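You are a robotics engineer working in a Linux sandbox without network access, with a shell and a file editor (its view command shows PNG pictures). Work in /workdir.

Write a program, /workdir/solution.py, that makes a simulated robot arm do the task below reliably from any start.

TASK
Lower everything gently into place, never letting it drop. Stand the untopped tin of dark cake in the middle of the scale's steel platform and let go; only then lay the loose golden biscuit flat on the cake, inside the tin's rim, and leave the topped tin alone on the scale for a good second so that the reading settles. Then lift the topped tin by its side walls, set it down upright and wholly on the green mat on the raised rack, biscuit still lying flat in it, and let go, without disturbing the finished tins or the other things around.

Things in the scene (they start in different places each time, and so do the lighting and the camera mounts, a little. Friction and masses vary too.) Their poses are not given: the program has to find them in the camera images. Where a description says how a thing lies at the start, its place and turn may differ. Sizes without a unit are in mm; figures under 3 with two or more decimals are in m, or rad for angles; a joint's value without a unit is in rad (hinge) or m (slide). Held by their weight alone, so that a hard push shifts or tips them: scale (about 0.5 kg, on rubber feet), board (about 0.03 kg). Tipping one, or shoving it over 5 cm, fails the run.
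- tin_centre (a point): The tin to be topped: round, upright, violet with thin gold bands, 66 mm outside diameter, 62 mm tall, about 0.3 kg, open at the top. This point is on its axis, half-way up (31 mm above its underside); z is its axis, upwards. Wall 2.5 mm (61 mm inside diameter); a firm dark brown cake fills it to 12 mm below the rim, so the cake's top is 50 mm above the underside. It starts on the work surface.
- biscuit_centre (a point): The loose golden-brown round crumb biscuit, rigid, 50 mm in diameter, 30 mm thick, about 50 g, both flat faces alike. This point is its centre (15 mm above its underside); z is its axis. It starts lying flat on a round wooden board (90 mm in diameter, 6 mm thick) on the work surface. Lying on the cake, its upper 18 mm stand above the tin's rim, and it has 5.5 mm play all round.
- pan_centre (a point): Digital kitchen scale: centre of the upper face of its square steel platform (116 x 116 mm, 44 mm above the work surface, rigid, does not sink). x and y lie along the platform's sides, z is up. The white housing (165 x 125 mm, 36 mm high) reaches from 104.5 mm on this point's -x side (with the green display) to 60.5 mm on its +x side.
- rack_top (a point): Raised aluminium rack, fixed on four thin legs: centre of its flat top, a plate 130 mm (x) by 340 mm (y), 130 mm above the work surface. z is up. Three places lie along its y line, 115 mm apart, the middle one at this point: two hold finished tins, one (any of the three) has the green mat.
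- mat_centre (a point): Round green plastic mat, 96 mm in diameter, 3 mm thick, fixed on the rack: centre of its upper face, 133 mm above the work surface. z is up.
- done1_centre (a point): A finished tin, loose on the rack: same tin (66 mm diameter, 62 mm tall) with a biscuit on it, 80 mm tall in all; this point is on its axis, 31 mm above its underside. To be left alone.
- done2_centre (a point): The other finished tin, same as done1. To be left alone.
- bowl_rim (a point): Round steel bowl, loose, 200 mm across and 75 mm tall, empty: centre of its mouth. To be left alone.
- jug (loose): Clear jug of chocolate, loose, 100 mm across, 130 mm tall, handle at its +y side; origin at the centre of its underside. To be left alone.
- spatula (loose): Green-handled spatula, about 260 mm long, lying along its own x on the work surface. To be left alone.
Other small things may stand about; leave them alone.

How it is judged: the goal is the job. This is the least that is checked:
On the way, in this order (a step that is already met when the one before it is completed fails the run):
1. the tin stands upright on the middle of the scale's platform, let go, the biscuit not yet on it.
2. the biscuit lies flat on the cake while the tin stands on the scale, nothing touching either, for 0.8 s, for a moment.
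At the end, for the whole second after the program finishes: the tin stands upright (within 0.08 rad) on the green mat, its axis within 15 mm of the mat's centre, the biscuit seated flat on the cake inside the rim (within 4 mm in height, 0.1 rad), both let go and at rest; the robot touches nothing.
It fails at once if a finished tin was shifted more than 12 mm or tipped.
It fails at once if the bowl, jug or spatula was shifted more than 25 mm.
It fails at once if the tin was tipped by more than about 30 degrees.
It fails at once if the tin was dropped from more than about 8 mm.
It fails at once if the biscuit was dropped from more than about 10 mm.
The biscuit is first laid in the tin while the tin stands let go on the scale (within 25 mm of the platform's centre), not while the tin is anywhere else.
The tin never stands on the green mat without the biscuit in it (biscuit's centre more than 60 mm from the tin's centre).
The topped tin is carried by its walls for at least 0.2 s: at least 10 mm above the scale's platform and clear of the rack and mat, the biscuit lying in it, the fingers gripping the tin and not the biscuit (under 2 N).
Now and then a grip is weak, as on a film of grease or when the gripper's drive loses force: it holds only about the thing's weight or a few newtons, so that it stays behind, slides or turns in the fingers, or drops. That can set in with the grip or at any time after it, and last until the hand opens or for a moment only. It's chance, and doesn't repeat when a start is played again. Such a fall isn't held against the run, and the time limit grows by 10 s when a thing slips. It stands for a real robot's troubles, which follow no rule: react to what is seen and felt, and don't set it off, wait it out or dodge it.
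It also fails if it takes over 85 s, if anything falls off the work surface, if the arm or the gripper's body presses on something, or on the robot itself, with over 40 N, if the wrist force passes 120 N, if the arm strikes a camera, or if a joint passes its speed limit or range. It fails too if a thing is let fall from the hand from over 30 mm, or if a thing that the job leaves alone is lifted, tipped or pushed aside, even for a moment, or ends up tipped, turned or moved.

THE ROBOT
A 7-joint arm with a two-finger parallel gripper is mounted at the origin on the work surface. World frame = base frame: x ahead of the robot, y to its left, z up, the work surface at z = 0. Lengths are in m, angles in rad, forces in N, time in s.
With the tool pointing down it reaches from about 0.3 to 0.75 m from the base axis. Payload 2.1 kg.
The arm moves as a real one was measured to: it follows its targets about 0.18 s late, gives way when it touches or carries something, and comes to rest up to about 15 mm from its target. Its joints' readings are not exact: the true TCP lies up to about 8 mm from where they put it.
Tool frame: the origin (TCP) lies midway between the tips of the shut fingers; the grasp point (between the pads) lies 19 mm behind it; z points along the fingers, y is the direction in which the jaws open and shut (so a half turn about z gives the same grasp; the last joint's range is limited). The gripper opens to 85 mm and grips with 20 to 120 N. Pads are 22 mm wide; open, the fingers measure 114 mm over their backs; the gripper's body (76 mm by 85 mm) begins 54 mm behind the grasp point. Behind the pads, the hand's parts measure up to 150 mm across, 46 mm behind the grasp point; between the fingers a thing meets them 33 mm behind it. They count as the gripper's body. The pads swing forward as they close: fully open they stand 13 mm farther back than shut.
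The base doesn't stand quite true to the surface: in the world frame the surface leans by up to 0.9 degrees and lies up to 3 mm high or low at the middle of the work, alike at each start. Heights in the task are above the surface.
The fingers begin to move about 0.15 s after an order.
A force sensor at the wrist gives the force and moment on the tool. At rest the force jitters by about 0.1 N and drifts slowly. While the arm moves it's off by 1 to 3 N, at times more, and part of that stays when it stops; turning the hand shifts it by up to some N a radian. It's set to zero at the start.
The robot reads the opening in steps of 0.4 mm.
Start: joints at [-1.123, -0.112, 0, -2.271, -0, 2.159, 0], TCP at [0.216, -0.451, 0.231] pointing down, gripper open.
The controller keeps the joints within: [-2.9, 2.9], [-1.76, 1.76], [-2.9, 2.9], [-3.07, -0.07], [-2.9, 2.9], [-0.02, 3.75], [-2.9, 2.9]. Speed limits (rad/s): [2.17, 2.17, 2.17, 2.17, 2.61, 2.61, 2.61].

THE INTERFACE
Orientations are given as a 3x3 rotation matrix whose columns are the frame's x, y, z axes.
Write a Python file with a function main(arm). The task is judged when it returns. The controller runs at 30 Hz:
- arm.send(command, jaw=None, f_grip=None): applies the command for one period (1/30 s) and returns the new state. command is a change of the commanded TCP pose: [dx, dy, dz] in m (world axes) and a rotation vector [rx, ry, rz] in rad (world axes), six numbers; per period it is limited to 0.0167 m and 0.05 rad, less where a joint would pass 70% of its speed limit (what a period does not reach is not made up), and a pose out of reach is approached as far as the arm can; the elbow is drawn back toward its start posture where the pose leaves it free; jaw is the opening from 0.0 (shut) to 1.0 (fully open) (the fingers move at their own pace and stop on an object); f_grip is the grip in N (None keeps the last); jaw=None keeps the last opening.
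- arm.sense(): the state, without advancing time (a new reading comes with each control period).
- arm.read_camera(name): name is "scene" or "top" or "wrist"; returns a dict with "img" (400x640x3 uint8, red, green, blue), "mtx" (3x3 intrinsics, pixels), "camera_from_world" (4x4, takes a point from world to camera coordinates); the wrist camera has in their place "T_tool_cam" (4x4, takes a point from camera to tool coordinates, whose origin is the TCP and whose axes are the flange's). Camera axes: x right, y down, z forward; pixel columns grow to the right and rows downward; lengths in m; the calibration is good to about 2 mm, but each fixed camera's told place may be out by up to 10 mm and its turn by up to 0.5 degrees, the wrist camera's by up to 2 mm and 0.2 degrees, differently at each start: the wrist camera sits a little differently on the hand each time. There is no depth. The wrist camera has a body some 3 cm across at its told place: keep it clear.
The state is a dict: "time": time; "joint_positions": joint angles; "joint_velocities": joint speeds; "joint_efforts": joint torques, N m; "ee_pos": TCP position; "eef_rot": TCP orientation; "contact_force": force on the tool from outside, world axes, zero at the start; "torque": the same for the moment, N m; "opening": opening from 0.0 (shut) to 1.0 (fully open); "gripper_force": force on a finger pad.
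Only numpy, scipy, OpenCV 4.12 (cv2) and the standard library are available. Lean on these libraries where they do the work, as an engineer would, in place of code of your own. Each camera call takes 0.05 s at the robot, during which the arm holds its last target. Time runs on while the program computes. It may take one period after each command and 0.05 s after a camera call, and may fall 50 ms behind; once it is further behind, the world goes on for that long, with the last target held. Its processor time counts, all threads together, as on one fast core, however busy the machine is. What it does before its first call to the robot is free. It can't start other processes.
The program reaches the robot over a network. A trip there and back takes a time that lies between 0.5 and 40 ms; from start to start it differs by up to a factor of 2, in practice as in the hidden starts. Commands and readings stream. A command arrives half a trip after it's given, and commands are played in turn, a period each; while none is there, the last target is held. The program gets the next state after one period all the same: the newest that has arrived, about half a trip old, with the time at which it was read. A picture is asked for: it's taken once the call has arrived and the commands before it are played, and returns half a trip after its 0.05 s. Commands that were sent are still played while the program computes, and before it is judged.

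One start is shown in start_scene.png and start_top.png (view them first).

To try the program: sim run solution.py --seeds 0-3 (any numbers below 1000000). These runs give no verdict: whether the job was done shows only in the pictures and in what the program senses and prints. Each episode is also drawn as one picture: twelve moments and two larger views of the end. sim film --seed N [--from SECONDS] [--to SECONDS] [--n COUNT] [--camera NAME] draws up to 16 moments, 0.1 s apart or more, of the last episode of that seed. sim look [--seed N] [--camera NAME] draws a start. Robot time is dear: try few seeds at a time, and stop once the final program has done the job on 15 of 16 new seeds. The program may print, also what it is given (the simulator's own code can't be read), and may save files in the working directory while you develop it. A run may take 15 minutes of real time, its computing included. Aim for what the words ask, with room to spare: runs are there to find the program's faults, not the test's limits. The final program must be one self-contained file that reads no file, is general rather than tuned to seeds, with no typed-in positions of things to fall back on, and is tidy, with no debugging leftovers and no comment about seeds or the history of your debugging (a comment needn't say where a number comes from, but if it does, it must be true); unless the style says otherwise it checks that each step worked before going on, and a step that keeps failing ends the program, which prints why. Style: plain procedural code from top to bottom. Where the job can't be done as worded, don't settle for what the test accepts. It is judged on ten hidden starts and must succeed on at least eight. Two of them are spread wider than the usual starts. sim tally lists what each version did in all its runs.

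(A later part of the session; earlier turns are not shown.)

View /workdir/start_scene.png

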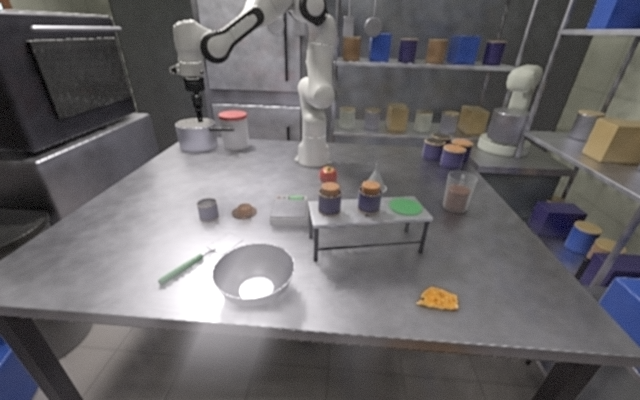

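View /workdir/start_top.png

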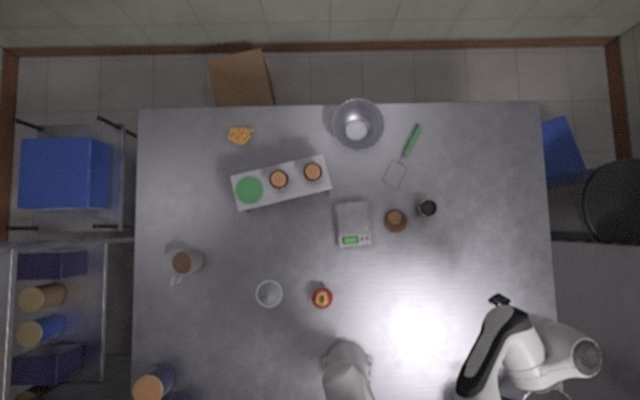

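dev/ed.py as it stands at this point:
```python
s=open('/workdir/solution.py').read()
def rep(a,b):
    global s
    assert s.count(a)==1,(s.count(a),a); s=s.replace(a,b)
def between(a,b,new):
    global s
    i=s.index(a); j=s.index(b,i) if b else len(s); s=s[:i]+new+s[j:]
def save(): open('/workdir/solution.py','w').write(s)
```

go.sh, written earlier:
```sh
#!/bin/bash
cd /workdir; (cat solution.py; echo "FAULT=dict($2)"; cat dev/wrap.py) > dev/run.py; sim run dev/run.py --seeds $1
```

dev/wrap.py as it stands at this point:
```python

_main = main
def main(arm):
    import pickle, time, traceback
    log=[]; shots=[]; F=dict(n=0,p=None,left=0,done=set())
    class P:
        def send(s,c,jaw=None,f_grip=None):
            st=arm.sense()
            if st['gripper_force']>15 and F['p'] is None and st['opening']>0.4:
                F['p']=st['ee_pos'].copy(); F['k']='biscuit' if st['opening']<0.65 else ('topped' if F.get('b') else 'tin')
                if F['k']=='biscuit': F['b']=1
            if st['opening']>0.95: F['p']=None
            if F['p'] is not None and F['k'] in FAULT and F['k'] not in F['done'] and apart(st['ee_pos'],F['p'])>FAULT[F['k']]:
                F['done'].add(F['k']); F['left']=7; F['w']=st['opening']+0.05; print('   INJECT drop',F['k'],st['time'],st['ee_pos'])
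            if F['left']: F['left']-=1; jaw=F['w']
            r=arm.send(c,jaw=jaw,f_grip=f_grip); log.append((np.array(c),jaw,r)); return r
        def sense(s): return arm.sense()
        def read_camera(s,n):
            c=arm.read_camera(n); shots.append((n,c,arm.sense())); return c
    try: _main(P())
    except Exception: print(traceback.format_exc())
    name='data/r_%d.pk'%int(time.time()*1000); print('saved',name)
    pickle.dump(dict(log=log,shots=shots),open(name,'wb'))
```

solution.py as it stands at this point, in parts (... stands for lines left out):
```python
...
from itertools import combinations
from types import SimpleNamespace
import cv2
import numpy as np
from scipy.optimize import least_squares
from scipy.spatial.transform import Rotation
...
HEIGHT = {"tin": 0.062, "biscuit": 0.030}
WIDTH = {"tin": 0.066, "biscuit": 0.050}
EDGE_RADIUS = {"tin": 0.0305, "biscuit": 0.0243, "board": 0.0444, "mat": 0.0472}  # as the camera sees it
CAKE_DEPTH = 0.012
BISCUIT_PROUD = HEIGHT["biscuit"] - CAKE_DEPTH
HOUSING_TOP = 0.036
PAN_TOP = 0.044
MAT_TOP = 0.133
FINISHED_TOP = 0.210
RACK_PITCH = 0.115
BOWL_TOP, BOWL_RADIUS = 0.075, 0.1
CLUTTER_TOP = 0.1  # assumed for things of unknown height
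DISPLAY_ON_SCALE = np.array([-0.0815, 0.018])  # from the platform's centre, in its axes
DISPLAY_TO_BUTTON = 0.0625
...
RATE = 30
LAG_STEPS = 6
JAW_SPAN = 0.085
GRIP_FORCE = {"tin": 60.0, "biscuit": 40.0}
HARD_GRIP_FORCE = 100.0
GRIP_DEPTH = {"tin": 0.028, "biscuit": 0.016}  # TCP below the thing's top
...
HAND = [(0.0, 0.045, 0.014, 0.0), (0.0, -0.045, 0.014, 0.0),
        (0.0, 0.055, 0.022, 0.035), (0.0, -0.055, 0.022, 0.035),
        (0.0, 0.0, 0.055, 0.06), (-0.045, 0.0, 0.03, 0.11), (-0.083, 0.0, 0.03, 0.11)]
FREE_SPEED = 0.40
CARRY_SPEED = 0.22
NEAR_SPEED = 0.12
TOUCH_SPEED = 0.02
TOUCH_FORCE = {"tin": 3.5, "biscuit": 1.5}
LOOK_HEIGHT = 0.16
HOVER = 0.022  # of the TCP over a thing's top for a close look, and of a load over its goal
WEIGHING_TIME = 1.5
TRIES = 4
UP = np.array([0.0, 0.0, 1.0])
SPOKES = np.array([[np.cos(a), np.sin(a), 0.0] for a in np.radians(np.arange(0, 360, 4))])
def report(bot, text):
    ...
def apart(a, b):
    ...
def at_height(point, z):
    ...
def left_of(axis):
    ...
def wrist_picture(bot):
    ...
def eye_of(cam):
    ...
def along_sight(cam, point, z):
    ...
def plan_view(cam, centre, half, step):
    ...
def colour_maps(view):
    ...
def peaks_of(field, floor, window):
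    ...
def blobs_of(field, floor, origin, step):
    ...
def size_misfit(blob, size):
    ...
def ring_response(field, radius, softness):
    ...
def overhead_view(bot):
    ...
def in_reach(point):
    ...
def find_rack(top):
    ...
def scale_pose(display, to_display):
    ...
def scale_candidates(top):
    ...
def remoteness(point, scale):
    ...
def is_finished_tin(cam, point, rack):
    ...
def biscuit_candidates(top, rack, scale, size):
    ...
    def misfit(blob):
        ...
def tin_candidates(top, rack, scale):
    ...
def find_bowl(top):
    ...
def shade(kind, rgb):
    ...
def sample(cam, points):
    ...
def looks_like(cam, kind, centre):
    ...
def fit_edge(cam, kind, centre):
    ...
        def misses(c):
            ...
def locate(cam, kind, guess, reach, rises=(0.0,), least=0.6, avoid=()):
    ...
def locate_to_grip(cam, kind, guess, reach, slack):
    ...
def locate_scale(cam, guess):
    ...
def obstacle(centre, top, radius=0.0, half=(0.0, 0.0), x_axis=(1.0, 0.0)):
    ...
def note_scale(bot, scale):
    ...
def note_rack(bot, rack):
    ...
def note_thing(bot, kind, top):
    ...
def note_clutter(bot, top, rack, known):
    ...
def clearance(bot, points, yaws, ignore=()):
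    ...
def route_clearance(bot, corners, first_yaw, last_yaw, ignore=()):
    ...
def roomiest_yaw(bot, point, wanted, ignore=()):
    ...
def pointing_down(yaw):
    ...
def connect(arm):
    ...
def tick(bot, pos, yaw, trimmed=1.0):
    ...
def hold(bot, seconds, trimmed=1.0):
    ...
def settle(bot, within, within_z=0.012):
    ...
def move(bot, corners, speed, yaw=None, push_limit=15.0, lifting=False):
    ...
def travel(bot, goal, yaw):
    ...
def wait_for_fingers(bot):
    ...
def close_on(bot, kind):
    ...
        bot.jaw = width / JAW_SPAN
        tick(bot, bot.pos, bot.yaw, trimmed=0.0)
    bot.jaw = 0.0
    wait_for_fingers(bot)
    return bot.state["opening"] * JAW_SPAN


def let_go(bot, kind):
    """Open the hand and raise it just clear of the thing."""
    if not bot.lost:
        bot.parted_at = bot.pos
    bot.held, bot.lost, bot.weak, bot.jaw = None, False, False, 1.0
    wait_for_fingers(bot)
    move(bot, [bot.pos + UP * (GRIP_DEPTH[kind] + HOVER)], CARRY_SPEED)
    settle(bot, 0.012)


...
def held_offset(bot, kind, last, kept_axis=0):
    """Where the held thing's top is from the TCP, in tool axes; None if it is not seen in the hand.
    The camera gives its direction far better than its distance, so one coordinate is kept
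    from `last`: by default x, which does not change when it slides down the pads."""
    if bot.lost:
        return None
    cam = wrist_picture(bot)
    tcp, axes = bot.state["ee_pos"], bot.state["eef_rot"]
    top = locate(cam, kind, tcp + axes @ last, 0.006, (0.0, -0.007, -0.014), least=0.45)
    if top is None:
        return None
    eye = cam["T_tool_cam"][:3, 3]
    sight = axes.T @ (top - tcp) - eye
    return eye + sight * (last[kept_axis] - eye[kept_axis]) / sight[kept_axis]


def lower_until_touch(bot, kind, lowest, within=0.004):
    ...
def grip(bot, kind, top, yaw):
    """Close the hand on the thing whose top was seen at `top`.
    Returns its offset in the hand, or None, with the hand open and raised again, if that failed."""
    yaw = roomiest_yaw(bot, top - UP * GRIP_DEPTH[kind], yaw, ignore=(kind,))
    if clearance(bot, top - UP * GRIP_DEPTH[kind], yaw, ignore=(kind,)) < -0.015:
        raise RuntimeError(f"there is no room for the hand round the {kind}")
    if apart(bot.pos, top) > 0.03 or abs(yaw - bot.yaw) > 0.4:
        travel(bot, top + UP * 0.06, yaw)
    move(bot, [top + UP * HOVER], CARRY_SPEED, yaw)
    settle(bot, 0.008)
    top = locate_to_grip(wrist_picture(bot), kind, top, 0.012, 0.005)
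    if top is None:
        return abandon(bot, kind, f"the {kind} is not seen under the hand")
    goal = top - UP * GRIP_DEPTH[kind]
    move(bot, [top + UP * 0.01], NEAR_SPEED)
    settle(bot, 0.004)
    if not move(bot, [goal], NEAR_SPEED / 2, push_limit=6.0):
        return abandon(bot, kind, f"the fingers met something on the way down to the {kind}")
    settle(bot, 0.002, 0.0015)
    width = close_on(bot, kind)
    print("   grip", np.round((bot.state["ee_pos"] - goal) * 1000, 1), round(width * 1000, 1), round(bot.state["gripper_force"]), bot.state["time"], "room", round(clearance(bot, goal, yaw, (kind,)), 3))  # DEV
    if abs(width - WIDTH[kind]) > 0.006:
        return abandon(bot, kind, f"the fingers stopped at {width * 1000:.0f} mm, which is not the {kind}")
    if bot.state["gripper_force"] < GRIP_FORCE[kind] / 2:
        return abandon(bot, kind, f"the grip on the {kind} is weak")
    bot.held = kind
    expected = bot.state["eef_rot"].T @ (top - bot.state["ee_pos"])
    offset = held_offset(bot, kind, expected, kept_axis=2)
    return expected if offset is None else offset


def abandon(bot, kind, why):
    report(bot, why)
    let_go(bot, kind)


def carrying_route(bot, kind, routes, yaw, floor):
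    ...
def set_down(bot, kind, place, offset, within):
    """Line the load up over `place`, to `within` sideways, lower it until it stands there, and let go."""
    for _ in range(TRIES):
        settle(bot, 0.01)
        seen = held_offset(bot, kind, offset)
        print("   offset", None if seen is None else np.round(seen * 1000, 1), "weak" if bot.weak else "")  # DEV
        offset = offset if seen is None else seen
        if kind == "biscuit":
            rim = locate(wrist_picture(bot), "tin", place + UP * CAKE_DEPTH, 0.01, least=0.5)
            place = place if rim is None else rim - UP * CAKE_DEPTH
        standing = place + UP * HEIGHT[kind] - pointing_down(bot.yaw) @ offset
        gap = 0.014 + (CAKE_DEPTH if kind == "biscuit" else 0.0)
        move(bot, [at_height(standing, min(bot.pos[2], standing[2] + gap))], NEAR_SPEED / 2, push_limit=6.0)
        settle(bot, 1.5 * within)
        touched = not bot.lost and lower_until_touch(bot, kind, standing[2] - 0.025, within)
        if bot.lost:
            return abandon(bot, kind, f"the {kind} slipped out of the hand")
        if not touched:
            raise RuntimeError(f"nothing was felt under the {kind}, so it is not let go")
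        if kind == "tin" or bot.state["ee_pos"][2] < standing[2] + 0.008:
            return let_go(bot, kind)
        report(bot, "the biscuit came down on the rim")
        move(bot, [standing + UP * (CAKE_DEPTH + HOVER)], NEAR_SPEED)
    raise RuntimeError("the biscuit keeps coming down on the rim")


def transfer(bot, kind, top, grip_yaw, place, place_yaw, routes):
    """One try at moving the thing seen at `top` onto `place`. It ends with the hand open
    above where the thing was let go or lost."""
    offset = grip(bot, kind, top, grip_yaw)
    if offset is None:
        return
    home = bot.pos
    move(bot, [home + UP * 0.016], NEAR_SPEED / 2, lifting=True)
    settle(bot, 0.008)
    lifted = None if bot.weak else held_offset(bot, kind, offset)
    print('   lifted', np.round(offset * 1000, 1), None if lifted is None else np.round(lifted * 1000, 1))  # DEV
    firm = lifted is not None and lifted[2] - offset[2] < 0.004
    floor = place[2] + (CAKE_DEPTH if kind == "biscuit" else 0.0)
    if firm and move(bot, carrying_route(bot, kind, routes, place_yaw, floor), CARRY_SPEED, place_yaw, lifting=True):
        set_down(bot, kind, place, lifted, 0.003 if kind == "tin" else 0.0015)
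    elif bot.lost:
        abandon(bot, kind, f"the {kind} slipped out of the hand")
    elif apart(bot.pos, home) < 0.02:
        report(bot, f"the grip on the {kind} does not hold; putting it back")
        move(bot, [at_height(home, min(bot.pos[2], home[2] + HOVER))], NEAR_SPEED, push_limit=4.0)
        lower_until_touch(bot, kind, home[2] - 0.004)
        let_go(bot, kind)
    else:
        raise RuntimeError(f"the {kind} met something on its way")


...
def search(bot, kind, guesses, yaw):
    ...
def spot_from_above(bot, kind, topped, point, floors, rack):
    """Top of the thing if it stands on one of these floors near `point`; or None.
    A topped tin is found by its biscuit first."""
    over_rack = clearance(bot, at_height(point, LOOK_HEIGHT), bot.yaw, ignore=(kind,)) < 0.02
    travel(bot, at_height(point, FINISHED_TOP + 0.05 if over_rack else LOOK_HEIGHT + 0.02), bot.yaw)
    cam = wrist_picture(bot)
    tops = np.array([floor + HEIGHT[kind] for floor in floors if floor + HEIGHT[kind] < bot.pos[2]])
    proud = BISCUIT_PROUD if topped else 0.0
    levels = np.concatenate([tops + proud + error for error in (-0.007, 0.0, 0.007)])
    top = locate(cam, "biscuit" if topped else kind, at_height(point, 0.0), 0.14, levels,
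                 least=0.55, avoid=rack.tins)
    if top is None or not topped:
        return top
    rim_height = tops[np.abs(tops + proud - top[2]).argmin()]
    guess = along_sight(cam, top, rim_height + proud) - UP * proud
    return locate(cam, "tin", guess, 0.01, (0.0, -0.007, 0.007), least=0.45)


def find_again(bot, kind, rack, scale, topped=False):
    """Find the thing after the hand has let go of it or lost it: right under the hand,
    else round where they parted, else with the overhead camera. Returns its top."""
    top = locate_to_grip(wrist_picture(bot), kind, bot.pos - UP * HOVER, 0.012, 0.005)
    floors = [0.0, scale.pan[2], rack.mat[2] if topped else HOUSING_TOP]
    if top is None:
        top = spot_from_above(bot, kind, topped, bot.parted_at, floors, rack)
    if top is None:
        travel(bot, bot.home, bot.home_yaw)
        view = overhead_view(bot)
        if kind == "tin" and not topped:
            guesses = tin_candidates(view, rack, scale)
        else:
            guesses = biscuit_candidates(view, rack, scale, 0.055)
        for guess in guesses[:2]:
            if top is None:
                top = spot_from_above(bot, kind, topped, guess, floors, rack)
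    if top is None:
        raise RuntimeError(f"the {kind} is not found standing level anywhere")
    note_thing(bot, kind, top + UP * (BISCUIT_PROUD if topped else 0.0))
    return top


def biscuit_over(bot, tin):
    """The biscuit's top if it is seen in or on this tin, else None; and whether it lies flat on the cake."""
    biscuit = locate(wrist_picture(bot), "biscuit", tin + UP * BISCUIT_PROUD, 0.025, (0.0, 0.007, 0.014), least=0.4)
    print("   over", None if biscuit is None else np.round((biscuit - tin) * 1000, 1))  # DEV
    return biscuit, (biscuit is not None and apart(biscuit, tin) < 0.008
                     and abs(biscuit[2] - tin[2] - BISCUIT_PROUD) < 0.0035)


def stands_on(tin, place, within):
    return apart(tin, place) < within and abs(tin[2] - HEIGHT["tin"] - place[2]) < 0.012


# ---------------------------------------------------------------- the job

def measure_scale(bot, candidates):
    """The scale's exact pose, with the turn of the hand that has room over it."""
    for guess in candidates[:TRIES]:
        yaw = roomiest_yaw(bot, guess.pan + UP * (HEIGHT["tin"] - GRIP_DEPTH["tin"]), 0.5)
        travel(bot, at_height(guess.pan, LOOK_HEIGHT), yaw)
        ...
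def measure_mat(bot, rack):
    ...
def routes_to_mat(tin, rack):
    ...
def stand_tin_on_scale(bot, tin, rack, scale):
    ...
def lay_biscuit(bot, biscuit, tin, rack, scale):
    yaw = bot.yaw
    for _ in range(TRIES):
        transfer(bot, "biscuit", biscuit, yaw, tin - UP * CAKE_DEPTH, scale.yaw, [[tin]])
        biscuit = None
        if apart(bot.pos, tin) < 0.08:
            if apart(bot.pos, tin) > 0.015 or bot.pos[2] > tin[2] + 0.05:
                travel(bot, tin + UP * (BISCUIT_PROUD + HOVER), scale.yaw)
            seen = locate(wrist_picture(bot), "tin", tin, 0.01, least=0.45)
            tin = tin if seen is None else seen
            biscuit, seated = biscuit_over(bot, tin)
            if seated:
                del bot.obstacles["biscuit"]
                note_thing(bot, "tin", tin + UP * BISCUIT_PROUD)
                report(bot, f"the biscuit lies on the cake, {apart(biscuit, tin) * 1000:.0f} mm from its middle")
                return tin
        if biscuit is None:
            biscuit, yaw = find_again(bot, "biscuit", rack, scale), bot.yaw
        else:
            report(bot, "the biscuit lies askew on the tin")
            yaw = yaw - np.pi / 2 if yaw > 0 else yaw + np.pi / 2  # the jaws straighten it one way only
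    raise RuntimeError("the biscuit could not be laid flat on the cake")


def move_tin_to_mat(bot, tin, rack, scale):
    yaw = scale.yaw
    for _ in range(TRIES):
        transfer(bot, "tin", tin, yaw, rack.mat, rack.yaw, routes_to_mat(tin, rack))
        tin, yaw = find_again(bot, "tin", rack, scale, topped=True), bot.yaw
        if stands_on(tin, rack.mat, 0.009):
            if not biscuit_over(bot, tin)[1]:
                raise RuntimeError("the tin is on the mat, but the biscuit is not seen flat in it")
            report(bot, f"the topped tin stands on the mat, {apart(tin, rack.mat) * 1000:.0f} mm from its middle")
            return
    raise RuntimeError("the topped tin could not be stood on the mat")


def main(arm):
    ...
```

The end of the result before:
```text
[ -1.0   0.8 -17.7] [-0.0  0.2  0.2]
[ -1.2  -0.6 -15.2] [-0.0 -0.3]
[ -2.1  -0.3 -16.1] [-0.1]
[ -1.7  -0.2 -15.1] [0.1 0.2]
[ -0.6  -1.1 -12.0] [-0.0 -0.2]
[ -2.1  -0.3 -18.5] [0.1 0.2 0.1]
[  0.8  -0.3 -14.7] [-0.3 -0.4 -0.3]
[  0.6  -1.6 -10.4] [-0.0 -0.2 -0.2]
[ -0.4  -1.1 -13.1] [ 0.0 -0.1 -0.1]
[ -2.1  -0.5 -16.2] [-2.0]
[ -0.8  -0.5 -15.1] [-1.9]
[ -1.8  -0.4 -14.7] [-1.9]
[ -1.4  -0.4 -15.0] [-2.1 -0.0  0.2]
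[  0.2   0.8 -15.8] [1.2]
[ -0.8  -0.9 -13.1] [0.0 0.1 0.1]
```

```bash
cd /workdir/dev; python3 - <<'E'
from ed import *
rep('''    top = locate_to_grip(wrist_picture(bot), kind, bot.pos - UP * HOVER, 0.012, 0.005)
    floors = [0.0, scale.pan[2], rack.mat[2] if topped else HOUSING_TOP]
''','''    floors = [0.0, scale.pan[2], rack.mat[2] if topped else HOUSING_TOP]
    under_hand, top = bot.pos - UP * HOVER, None
    if any(abs(under_hand[2] - HEIGHT[kind] - floor) < 0.02 for floor in floors):
        top = locate_to_grip(wrist_picture(bot), kind, under_hand, 0.012, 0.005)
''')
save()
s=open('wrap.py').read()
s=s.replace("            if st['opening']>0.95: F['p']=None\n","""            if st['opening']>0.95:
                if F['p'] is not None and F['k']=='tin': F['tin']=st['ee_pos'].copy()
                F['p']=None
            if F['p'] is not None and F['k']=='biscuit' and 'near' in FAULT and 'near' not in F['done'] and apart(st['ee_pos'],F['tin'])<FAULT['near']:
                F['done'].add('near'); F['left']=7; F['w']=st['opening']+0.05; print('   INJECT near',st['time'],st['ee_pos'])
""")
open('wrap.py','w').write(s)
E
cd ..; dev/go.sh 5 "topped=0.2"; dev/go.sh 3 "near=0.05"
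```

```text
seed 5: ran (62.64 s, 1.27 s of it while the program computed)
  peaks (forces smoothed over 0.04 s; joint_speed as a share of its limit): {'wrist_N': 5.44, 'joint_speed': 0.36}
  printed:
       scale [ 0.54107571 -0.01115543  0.04507524] 0.4872764657867535
       locate tin [ 539.4 -351.8   57.4] 0.99
       locate tin [ 539.  -351.8   58.3] 1.0
       grip [ 0.5 -0.5  0.5] 63.3 65 9.9167 room 0.07
       locate tin [ 539.  -351.3   58.6] 0.94
       locate tin [ 539.4 -351.3   72.4] 0.94
       lifted [  0.4  -1.1 -27.5] [  0.4  -1.2 -27.4]
       locate tin [542.1  -7.  129.7] 0.89
       offset [  0.4  -1.3 -27.5] 
       touch [542.2 -13.2  79.3] expected [541.4 -12.5] 79.6
       locate tin [541.5 -12.8 107. ] 1.0
    [ 18.5 s] the tin stands on the scale, 2 mm from its middle
       locate biscuit [ 578.1 -237.9   35.5] 0.84
       locate board [ 564.2 -227.1    8.2] 0.57
       locate biscuit [ 577.5 -237.3   34.4] 0.89
       locate board [ 564.2 -226.7    6.5] 0.67
       grip [ 0.3 -0.8  0.5] 48.2 41 26.0167 room 0.103
       locate biscuit [ 576.9 -237.6   34.6] 0.79
       locate biscuit [ 578.1 -237.2   50.5] 0.8
       lifted [ -0.8  -0.8 -15.5] [ -0.8  -0.8 -15.5]
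       locate biscuit [542.7 -10.1 157.4] 0.74
       offset [ -0.8  -1.1 -15.5] 
       locate tin [542.1 -13.6 106.8] 0.66
       touch [545.6 -15.  111.6] expected [543.3 -14.2] 109.3
       locate tin [541.7 -13.3 106.7] 0.64
       locate biscuit [544.7 -14.2 126.5] 0.9
       over [ 3.  -1.  19.8]
    [ 35.3 s] the biscuit lies on the cake, 3 mm from its middle
       locate mat [554.8 407.2 141. ] 0.97
       locate tin [542.2 -13.  106.7] 0.64
       grip [1.8 0.7 0.9] 63.3 67 45.3833 room 0.064
       locate tin [541.3 -12.6 107.9] 0.74
       locate tin [539.1 -12.5 121.7] 0.71
       lifted [ -1.5  -1.1 -27.1] [ -1.5  -1.1 -27.1]
       INJECT drop topped 48.6833 [0.39693284 0.128163   0.20003004]
    [ 49.1 s] the tin slipped out of the hand
       locate biscuit None 0.55
       locate biscuit None 0.55
       locate biscuit None 0.55
    [ 61.1 s] stopped: the tin is not found standing level anywhere
    saved data/r_1799214938418.pk
seed 5 drawn, picture: /workdir/pics/film_15_5.png
1 run
seed 3: ran (54.42 s, 1.12 s of it while the program computed)
  peaks (forces smoothed over 0.04 s; joint_speed as a share of its limit): {'wrist_N': 4.79, 'joint_speed': 0.31}
  printed:
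       scale [ 0.51009818 -0.01752094  0.04738679] 0.4646299498613922
       locate tin [ 424.8 -362.6   57. ] 1.0
       locate tin [ 424.9 -361.9   57.5] 1.0
       grip [ 1.9 -0.8  0.9] 64.1 66 9.3167 room 0.072
       locate tin [ 425.7 -362.4   58.3] 0.94
       locate tin [ 427.  -362.8   71.9] 0.98
       lifted [  0.   -0.6 -27.1] [  0.   -0.8 -27.1]
       locate tin [504.7 -17.8 134.3] 0.98
       offset [  0.   -0.7 -26.9] 
       touch [513.9 -19.   79.8] expected [510.4 -18.2] 82.5
       locate tin [512.7 -19.2 107.4] 1.0
    [ 18.5 s] the tin stands on the scale, 3 mm from its middle
       locate biscuit [ 517.3 -322.2   37.3] 0.66
       locate board [ 528.4 -335.     6.4] 0.92
       locate biscuit [ 520.  -319.8   30. ] 0.67
       locate board [ 528.1 -332.9    5.8] 0.83
       grip [ 1.2 -1.3  0.3] 47.8 41 25.6167 room 0.186
       locate biscuit [ 522.6 -320.4   29.5] 0.69
       locate biscuit [ 523.8 -321.    43.9] 0.66
       lifted [  0.2  -0.1 -15.7] [  0.2  -0.5 -15.2]
       INJECT near 29.2417 [ 0.51659384 -0.06442444  0.14421127]
       offset None weak
       locate tin [512.6 -19.5 109.2] 0.61
    [ 29.8 s] the biscuit slipped out of the hand
       locate tin [513.2 -20.  109.2] 0.64
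       locate biscuit [511.8 -16.  123.8] 0.78
       over [-1.4  3.9 14.6]
    [ 32.7 s] the biscuit lies on the cake, 4 mm from its middle
       locate mat [458.8 292.4 141.2] 0.92
       locate tin [512.6 -19.5 108.9] 0.62
       grip [0.6 0.4 0.9] 64.1 66 42.6833 room 0.07
       locate tin [511.8 -18.8 108.7] 0.63
       locate tin [510.2 -18.1 122.3] 0.66
       lifted [ -1.1  -1.  -27.1] [ -1.1  -0.9 -26.9]
       locate tin [457.2 291.  225.4] 0.63
       offset [ -1.1  -0.9 -27.2] 
       touch [462.4 295.4 175.5] expected [459.6 293.5] 176.0
       locate tin [460.7 293.8 204. ] 0.64
       locate biscuit [457.4 293.3 220. ] 0.8
       over [-3.4 -0.5 16. ]
    [ 53.0 s] the topped tin stands on the mat, 2 mm from its middle
    saved data/r_1799215004578.pk
seed 3 drawn, picture: /workdir/pics/film_16_3.png
1 run
```

View /workdir/pics/film_15_5.png

```bash
cd /workdir; python3 - <<'E'
import pickle,cv2,numpy as np
ims=[]
for f,ts in [('4938418',[52,58,61]),('5004578',[32.7,40,53])]:
    d=pickle.load(open(f'data/r_179921{f}.pk','rb')); S=[x for x in d['shots'] if x[0]=='wrist']
    for t in ts:
        n,c,s=min(S,key=lambda x:abs(x[2]['time']-t))
        im=c['img'][...,::-1].copy(); cv2.putText(im,'%.1f'%s['time'],(5,20),0,0.6,(0,0,255),2); ims.append(im)
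cv2.imwrite('w.png',np.vstack([np.hstack(ims[i:i+3]) for i in range(0,6,3)]))
E
```

View /workdir/w.png

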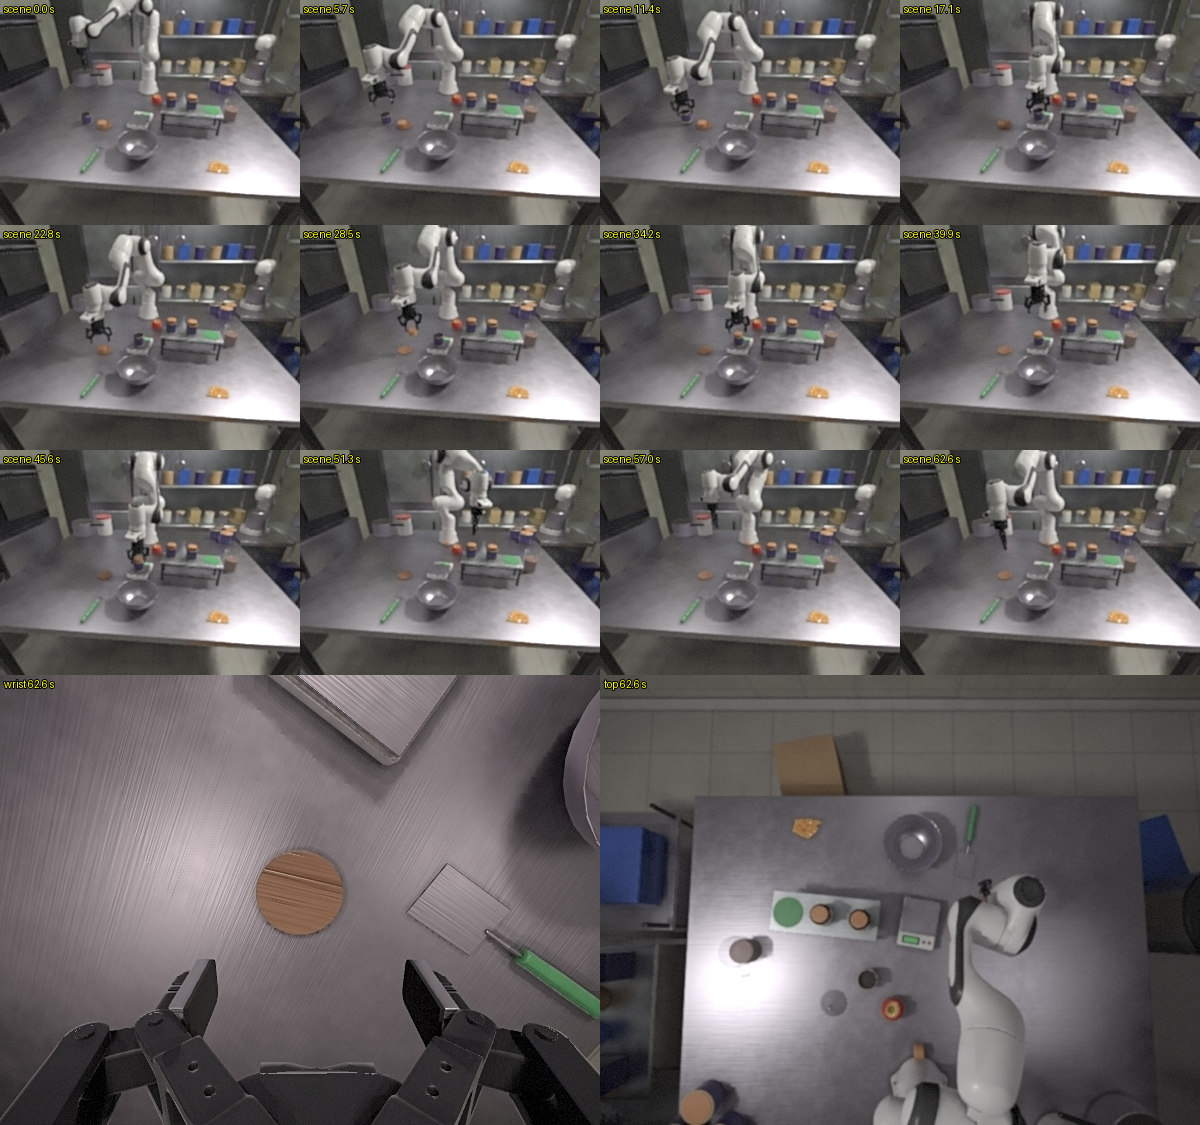

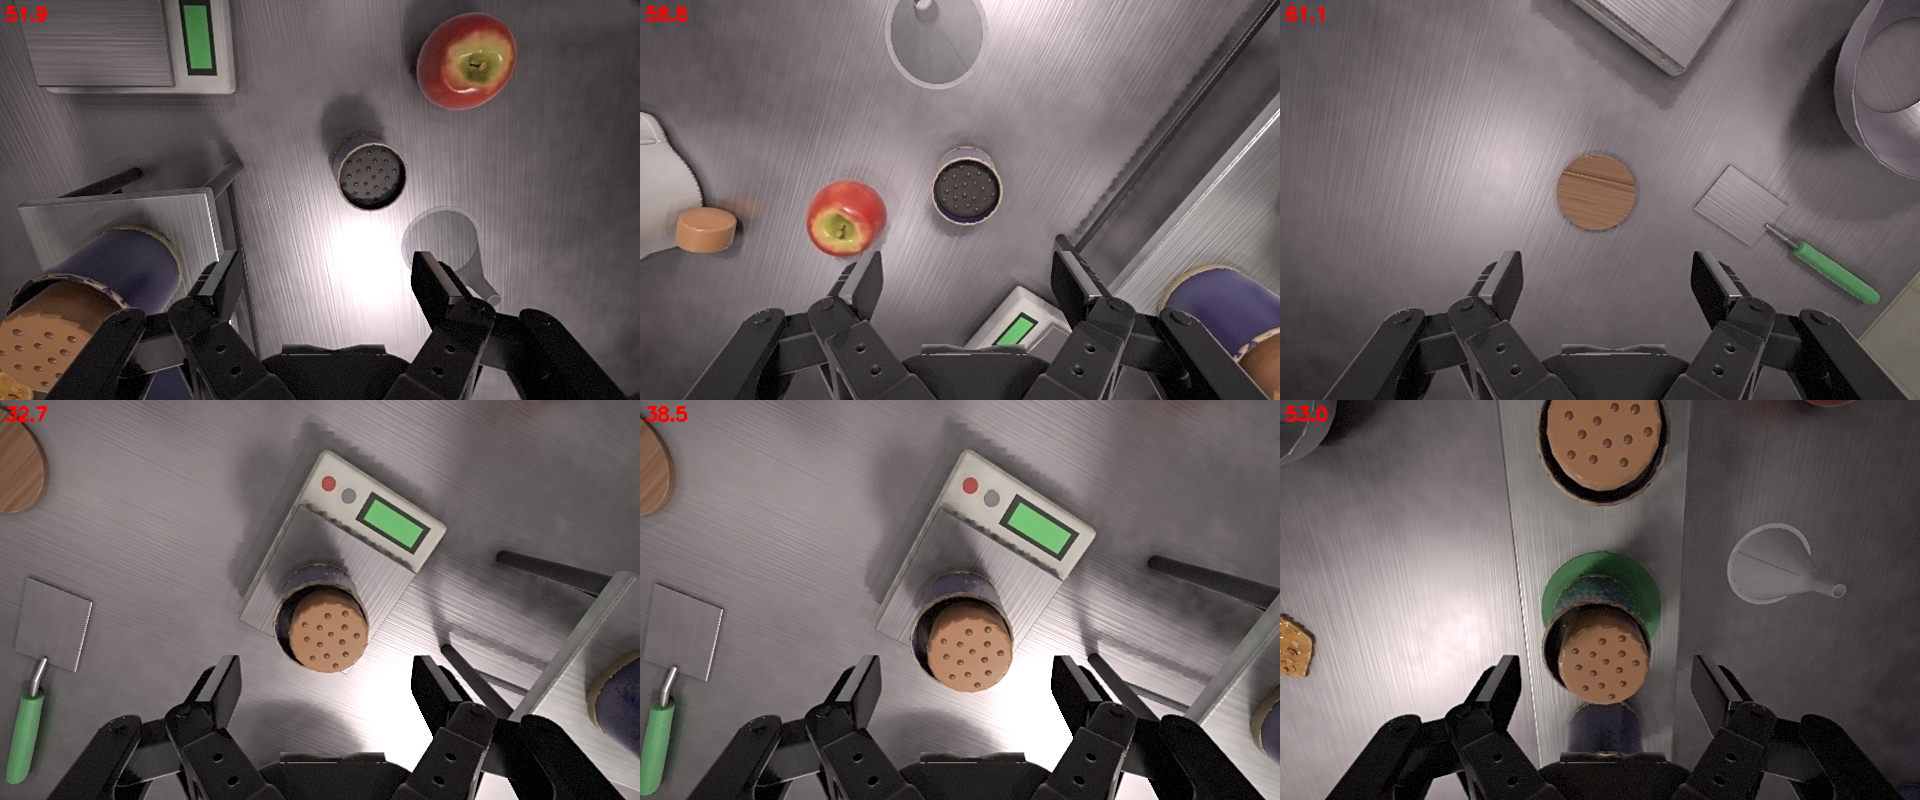

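```bash
cd /workdir/dev; python3 - <<'E'
from ed import *
between("def biscuit_over","def stands_on",'''def biscuit_over(bot, tin):
    """The biscuit's top if it is seen in or on the tin below the hand, else None."""
    cam = wrist_picture(bot)
    lying = tin + UP * BISCUIT_PROUD
    top = locate(cam, "biscuit", lying, 0.025, (0.0, 0.007, 0.014), least=0.4)
    print("   over", None if top is None else np.round((top - tin) * 1000, 1))  # DEV
    return None if top is None else along_sight(cam, top, max(top[2], lying[2]))


def lies_in(biscuit, tin):
    return biscuit is not None and apart(biscuit, tin) < 0.009 and biscuit[2] < tin[2] + BISCUIT_PROUD + 0.007


''')
rep('''    top = locate_to_grip(wrist_picture(bot), kind, top, 0.012, 0.005)
    if top is None:
        return abandon(bot, kind, f"the {kind} is not seen under the hand")
''','''    cam = wrist_picture(bot)
    top = locate_to_grip(cam, kind, top, 0.012, 0.005)
    if top is None:
        return abandon(bot, kind, f"the {kind} is not seen under the hand")
    tin = bot.obstacles["tin"]
    if kind == "biscuit" and apart(top, tin.centre) < tin.radius:  # keep the fingertips above the rim
        top = along_sight(cam, top, max(top[2], tin.top + BISCUIT_PROUD))
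''')
rep('''lower it until it stands there, and let go."""
    for _ in range(TRIES):
        settle(bot, 0.01)
''','''lower it until it stands there,
    and let go. Returns False if it slipped out of the hand first."""
    for _ in range(TRIES):
        settle(bot, 0.01)
''')
rep('''            return abandon(bot, kind, f"the {kind} slipped out of the hand")
        if not touched''','''            abandon(bot, kind, f"the {kind} slipped out of the hand")
            return False
        if not touched''')
rep("            return let_go(bot, kind)\n","            let_go(bot, kind)\n            return True\n")
rep('''It ends with the hand open
    above where the thing was let go or lost."""''','''Returns whether it was felt to
    stand there. Either way the hand ends open, above where the thing was let go or lost."""''')
rep('''    if offset is None:
        return
''','''    if offset is None:
        return False
''')
rep('''        set_down(bot, kind, place, lifted, 0.003 if kind == "tin" else 0.0015)
    elif bot.lost:''','''        return set_down(bot, kind, place, lifted, 0.003 if kind == "tin" else 0.0015)
    if bot.lost:''')
rep('''        raise RuntimeError(f"the {kind} met something on its way")
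''','''        raise RuntimeError(f"the {kind} met something on its way")
    return False
''')
rep('''        transfer(bot, "biscuit", biscuit, yaw''','''        placed = transfer(bot, "biscuit", biscuit, yaw''')
rep('''            biscuit, seated = biscuit_over(bot, tin)
            if seated:''','''            biscuit = biscuit_over(bot, tin)
            if placed and lies_in(biscuit, tin):''')
rep('"the biscuit lies askew on the tin"','"the biscuit may lie askew on the tin; laying it again"')
rep("if not biscuit_over(bot, tin)[1]:","if not lies_in(biscuit_over(bot, tin), tin):")
save()
E
cd ..; dev/go.sh 41,65,66,78
```

```text
seed 41: ran (58.95 s, 1.03 s of it while the program computed)
  peaks (forces smoothed over 0.04 s; joint_speed as a share of its limit): {'wrist_N': 5.6, 'joint_speed': 0.33}
  printed:
       scale [ 0.63284887 -0.03413366  0.04887861] 0.45922846363080055
       locate tin [ 523.6 -246.6   60.1] 1.0
       locate tin [ 523.4 -246.1   60.8] 1.0
       grip [ 1.9 -0.5 -0.5] 64.9 66 9.7667 room 0.077
       locate tin None 0.45
       locate tin [ 523.5 -247.9   77.6] 1.0
       lifted [ -1.4  -1.3 -28.5] [ -1.4  -0.4 -29. ]
       locate tin [630.6 -34.9 137.4] 1.0
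       offset [ -1.4  -0.5 -29.1] 
       touch [637.8 -35.2  81.2] expected [634.4 -33.9] 81.7
       locate tin [636.3 -35.9 109.9] 1.0
    [ 18.0 s] the tin stands on the scale, 4 mm from its middle
       locate biscuit [ 662.7 -289.1   42.7] 0.62
       locate board [ 674.  -281.5    5.6] 0.98
       locate biscuit [ 661.4 -288.8   39.5] 0.67
       locate board [ 672.3 -280.8    7.7] 0.84
       grip [1.8 0.1 0.3] 47.8 41 25.6583 room 0.133
       locate biscuit [ 663.4 -287.9   36.1] 0.69
       locate biscuit [ 664.7 -289.1   48.4] 0.72
       lifted [ -1.4  -0.6 -15.7] [ -1.4  -0.6 -13.9]
       locate biscuit [638.6 -33.1 156.5] 0.76
       offset [ -1.4  -1.3 -15.8] 
       locate tin [637.3 -36.4 107.7] 0.64
       touch [640.7 -36.9 113.1] expected [639.1 -36.9] 110.0
       locate tin [636.8 -36.2 109.6] 0.68
       locate biscuit [638.7 -37.3 127.3] 0.77
       over [ 2.  -1.  17.7]
    [ 36.2 s] the biscuit lies on the cake, 2 mm from its middle
       locate mat [508.  455.7 143.7] 1.0
       locate tin [637.3 -35.9 109.4] 0.63
       grip [ 2.1  0.5 -0.7] 64.9 66 45.9083 room 0.13
       locate tin [636.7 -36.4 110.8] 0.73
       locate tin [635.7 -37.  125.9] 0.67
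       lifted [ -1.8  -0.3 -28.7] [ -1.8  -0.3 -28.4]
       locate tin [509.9 451.7 229.9] 0.67
       offset [ -1.8  -0.4 -28.8] 
       touch [510.7 460.4 177. ] expected [508.1 457.6] 176.9
       locate tin [509.5 458.4 204.2] 0.63
       locate biscuit [512.4 458.3 225.2] 0.88
       over [ 2.9 -0.1 21.1]
    [ 57.5 s] the topped tin stands on the mat, 3 mm from its middle
    saved data/r_1799215122053.pk
seed 65: ran (60.74 s, 1.03 s of it while the program computed)
  peaks (forces smoothed over 0.04 s; joint_speed as a share of its limit): {'wrist_N': 3.96, 'joint_speed': 0.58}
  printed:
       scale [ 0.67367273 -0.23670779  0.04666769] 0.4760840283610835
       locate tin [ 470.8 -396.    59.5] 1.0
       locate tin [ 470.1 -396.4   59.2] 0.98
       grip [ 0.9 -0.3  1. ] 63.3 66 11.475 room 0.086
       locate tin [ 471.  -397.2   59.2] 1.0
       locate tin [ 470.7 -397.1   73.8] 0.98
       lifted [ -0.1   0.5 -27. ] [ -0.1   0.5 -27. ]
       locate tin [ 673.5 -238.4  132.7] 0.93
       offset [ -0.1   0.4 -27. ] 
       touch [ 677.1 -238.4   80.7] expected [ 673.6 -236.3] 81.7
       locate tin [ 676.3 -239.4  108.1] 1.0
    [ 19.7 s] the tin stands on the scale, 4 mm from its middle
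       locate biscuit [ 570.  -360.7   37.4] 0.74
       locate board [ 581.3 -370.1    6.1] 0.92
       locate biscuit [ 571.  -359.    34.9] 0.93
       locate board [ 581.8 -368.5    5.8] 0.8
       grip [ 0.9 -1.8 -0.1] 48.2 41 26.1 room 0.054
       locate biscuit [ 572.4 -358.7   33.9] 0.87
       locate biscuit [ 575.5 -359.2   47.6] 0.89
       lifted [  1.2   0.3 -16.1] [  1.2   0.3 -16. ]
       locate biscuit [ 677.8 -238.4  161.1] 0.8
       offset [  1.2   0.6 -16. ] 
       locate tin [ 676.7 -240.2  108.9] 0.64
       touch [ 675.4 -240.4  110.9] expected [ 675.4 -240.3] 110.9
       locate tin [ 676.2 -240.   108.7] 0.69
       locate biscuit [ 677.8 -239.7  124.4] 0.89
       over [ 1.6  0.3 15.7]
    [ 35.3 s] the biscuit lies on the cake, 1 mm from its middle
       locate mat [518.7 387.  143.2] 0.93
       locate tin [ 676.9 -240.3  109.3] 0.67
       grip [0.8 0.1 0.4] 62.9 65 47.025 room 0.149
       locate tin [ 677.9 -240.5  108.2] 0.61
       locate tin [ 680.2 -241.8  121.2] 0.62
       lifted [ -0.5   0.5 -27.6] [ -0.5   0.5 -27.5]
       locate tin [517.2 389.1 226.4] 0.63
       offset [ -0.5   0.6 -28.1] 
       touch [521.6 390.4 178.2] expected [518.2 387.7] 177.1
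       locate tin [521.6 389.9 205.2] 0.74
       locate biscuit [522.1 390.1 223.3] 0.87
       over [ 0.5  0.2 18. ]
    [ 59.3 s] the topped tin stands on the mat, 4 mm from its middle
    saved data/r_1799215128045.pk
seed 66: ran (69.93 s, 1.37 s of it while the program computed)
  peaks (forces smoothed over 0.04 s; joint_speed as a share of its limit): {'wrist_N': 4.19, 'joint_speed': 0.35}
  printed:
       scale [ 0.64153374 -0.00569992  0.04738828] 0.4979718799768266
       locate tin [ 623.7 -205.5   62. ] 1.0
       locate tin [ 623.3 -205.2   62.2] 1.0
       grip [1.1 0.1 1.1] 64.1 66 10.0667 room 0.077
       locate tin [ 624.3 -206.2   61.9] 1.0
       locate tin [ 623.9 -206.7   76.1] 1.0
       lifted [ -0.8   1.  -26.9] [ -0.8   1.  -26.9]
       locate tin [643.2  -3.8 131.2] 0.94
       offset [ -0.8   0.9 -26.9] 
       touch [640.4  -5.1  82.6] expected [641.8  -4.5] 82.5
       locate tin [640.1  -7.  109.2] 1.0
    [ 17.4 s] the tin stands on the scale, 2 mm from its middle
       locate biscuit [ 499.5 -388.4   31.6] 0.62
       locate board [ 509.1 -396.6    1.1] 1.0
       locate biscuit [ 499.1 -387.    31.7] 0.79
       locate board [ 508.7 -395.1    2.3] 0.92
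       grip [ 1.4 -1.3  0. ] 48.2 41 25.175 room 0.231
       locate biscuit [ 500.9 -389.3   31.2] 0.86
       locate biscuit [ 502.7 -390.1   45.4] 0.9
       lifted [ -0.3   1.1 -16. ] [ -0.3   1.1 -16. ]
       locate biscuit [640.4  -8.6 161.6] 0.86
       offset [ -0.3   1.2 -15.8] 
       locate tin [641.   -7.5 109.5] 0.62
       touch [641.3  -6.2 111. ] expected [640.7  -6.3] 111.6
       locate tin [640.2  -7.4 109.2] 0.72
       locate biscuit [641.9  -7.7 126.7] 0.8
       over [ 1.7 -0.3 17.5]
    [ 36.6 s] the biscuit lies on the cake, 2 mm from its middle
       locate mat [462.2 206.9 136.7] 1.0
       locate tin [640.8  -7.4 109.5] 0.71
       grip [-1.4  0.5 -0.3] 64.5 65 45.1083 room 0.06
       locate tin [640.4  -7.6 110.1] 0.62
       locate tin [641.9  -8.1 124.8] 0.62
       lifted [  1.    1.  -28.3] [  1.    1.  -28.3]
       locate tin [465.6 206.4 225.3] 0.67
       offset [  1.    1.  -29.5] 
       touch [460.1 206.  171.1] expected [461. 206.] 169.2
       locate tin [462.1 212.8 181.7] 0.47
       locate tin None 0.45
    [ 54.0 s] the tin is not seen under the hand
       locate biscuit None 0.55
       locate biscuit None 0.55
       locate biscuit None 0.55
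    [ 68.4 s] stopped: the tin is not found standing level anywhere
    saved data/r_1799215132886.pk
seed 78: ran (63.96 s, 1.48 s of it while the program computed)
  peaks (forces smoothed over 0.04 s; joint_speed as a share of its limit): {'wrist_N': 5.42, 'joint_speed': 0.39}
  printed:
       scale [ 0.56750155 -0.12427829  0.04265618] 0.49428603244116176
       locate tin [ 510.5 -309.    58.4] 0.94
       locate tin [ 510.1 -308.3   58.6] 0.93
       grip [ 2.2 -1.2  0.6] 64.9 66 9.0667 room 0.05
       locate tin [ 510.8 -307.5   59.3] 0.94
       locate tin [ 511.2 -307.7   73.2] 0.96
       lifted [ -0.9  -1.8 -27.4] [ -0.9  -1.9 -27.3]
       locate tin [ 567.5 -120.5  128.6] 0.97
       offset [ -0.9  -2.1 -27.3] 
       touch [ 569.4 -127.5   78.4] expected [ 569.3 -125.7] 77.3
       locate tin [ 566.6 -127.   106.3] 0.98
    [ 16.6 s] the tin stands on the scale, 3 mm from its middle
       locate biscuit [ 569.2 -411.8   37.3] 0.88
       locate board [ 584.5 -402.4    3.3] 0.99
       locate biscuit [ 573.  -406.9   25.8] 0.87
       locate board [ 583.2 -400.5    3.3] 0.89
       grip [0.7 0.1 1.1] 48.6 22 24.0083 room 0.17
       locate biscuit [ 572.2 -404.8   27.3] 0.78
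       lifted [ -0.   -2.2 -14.9] None
    [ 24.2 s] the grip on the biscuit does not hold; putting it back
       locate biscuit [ 571.9 -405.1   25.6] 0.89
       locate board [ 583.  -400.     2.6] 0.84
       locate biscuit [ 571.8 -405.4   26.2] 0.82
       locate board [ 583.  -400.     3.1] 0.92
       grip [ 0.9 -0.4  0.7] 48.2 41 31.0583 room 0.168
       locate biscuit [ 567.6 -407.1   33.5] 0.72
       locate biscuit [ 573.9 -405.1   40.2] 0.58
       lifted [ -1.2  -1.7 -15.3] [ -1.2  -2.2 -17.3]
       locate biscuit [ 565.8 -125.   157.7] 0.88
       offset [ -1.2  -1.8 -15. ] 
       locate tin [ 566.6 -127.7  108.4] 0.68
       touch [ 570.  -129.8  109. ] expected [ 568.5 -128.7] 111.4
       locate tin [ 566.8 -127.2  106.2] 0.64
       locate biscuit [ 567.3 -129.2  125.6] 0.87
       over [ 0.5 -1.9 19.3]
    [ 40.9 s] the biscuit lies on the cake, 2 mm from its middle
       locate mat [409.1 329.2 138.1] 1.0
       locate tin [ 567.6 -127.4  106.4] 0.63
       grip [ 0.9 -0.3  1. ] 64.9 66 51.675 room 0.218
       locate tin [ 566.4 -126.6  107.5] 0.63
       locate tin [ 564.6 -125.8  120.7] 0.64
       lifted [ -0.4  -1.9 -27. ] [ -0.4  -2.  -26.9]
       locate tin [406.  329.  221.4] 0.68
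       offset [ -0.4  -1.6 -26.5] 
       touch [414.1 332.8 174. ] expected [410.6 329.9] 173.5
       locate tin [411.7 332.1 199.3] 0.7
       locate biscuit [413.5 333.2 217.9] 0.72
       over [ 1.7  1.  18.5]
    [ 62.5 s] the topped tin stands on the mat, 4 mm from its middle
    saved data/r_1799215133989.pk
seed 41 drawn, picture: /workdir/pics/film_20_41.png
seed 65 drawn, picture: /workdir/pics/film_20_65.png
seed 66 drawn, picture: /workdir/pics/film_20_66.png
seed 78 drawn, picture: /workdir/pics/film_20_78.png
4 run
```

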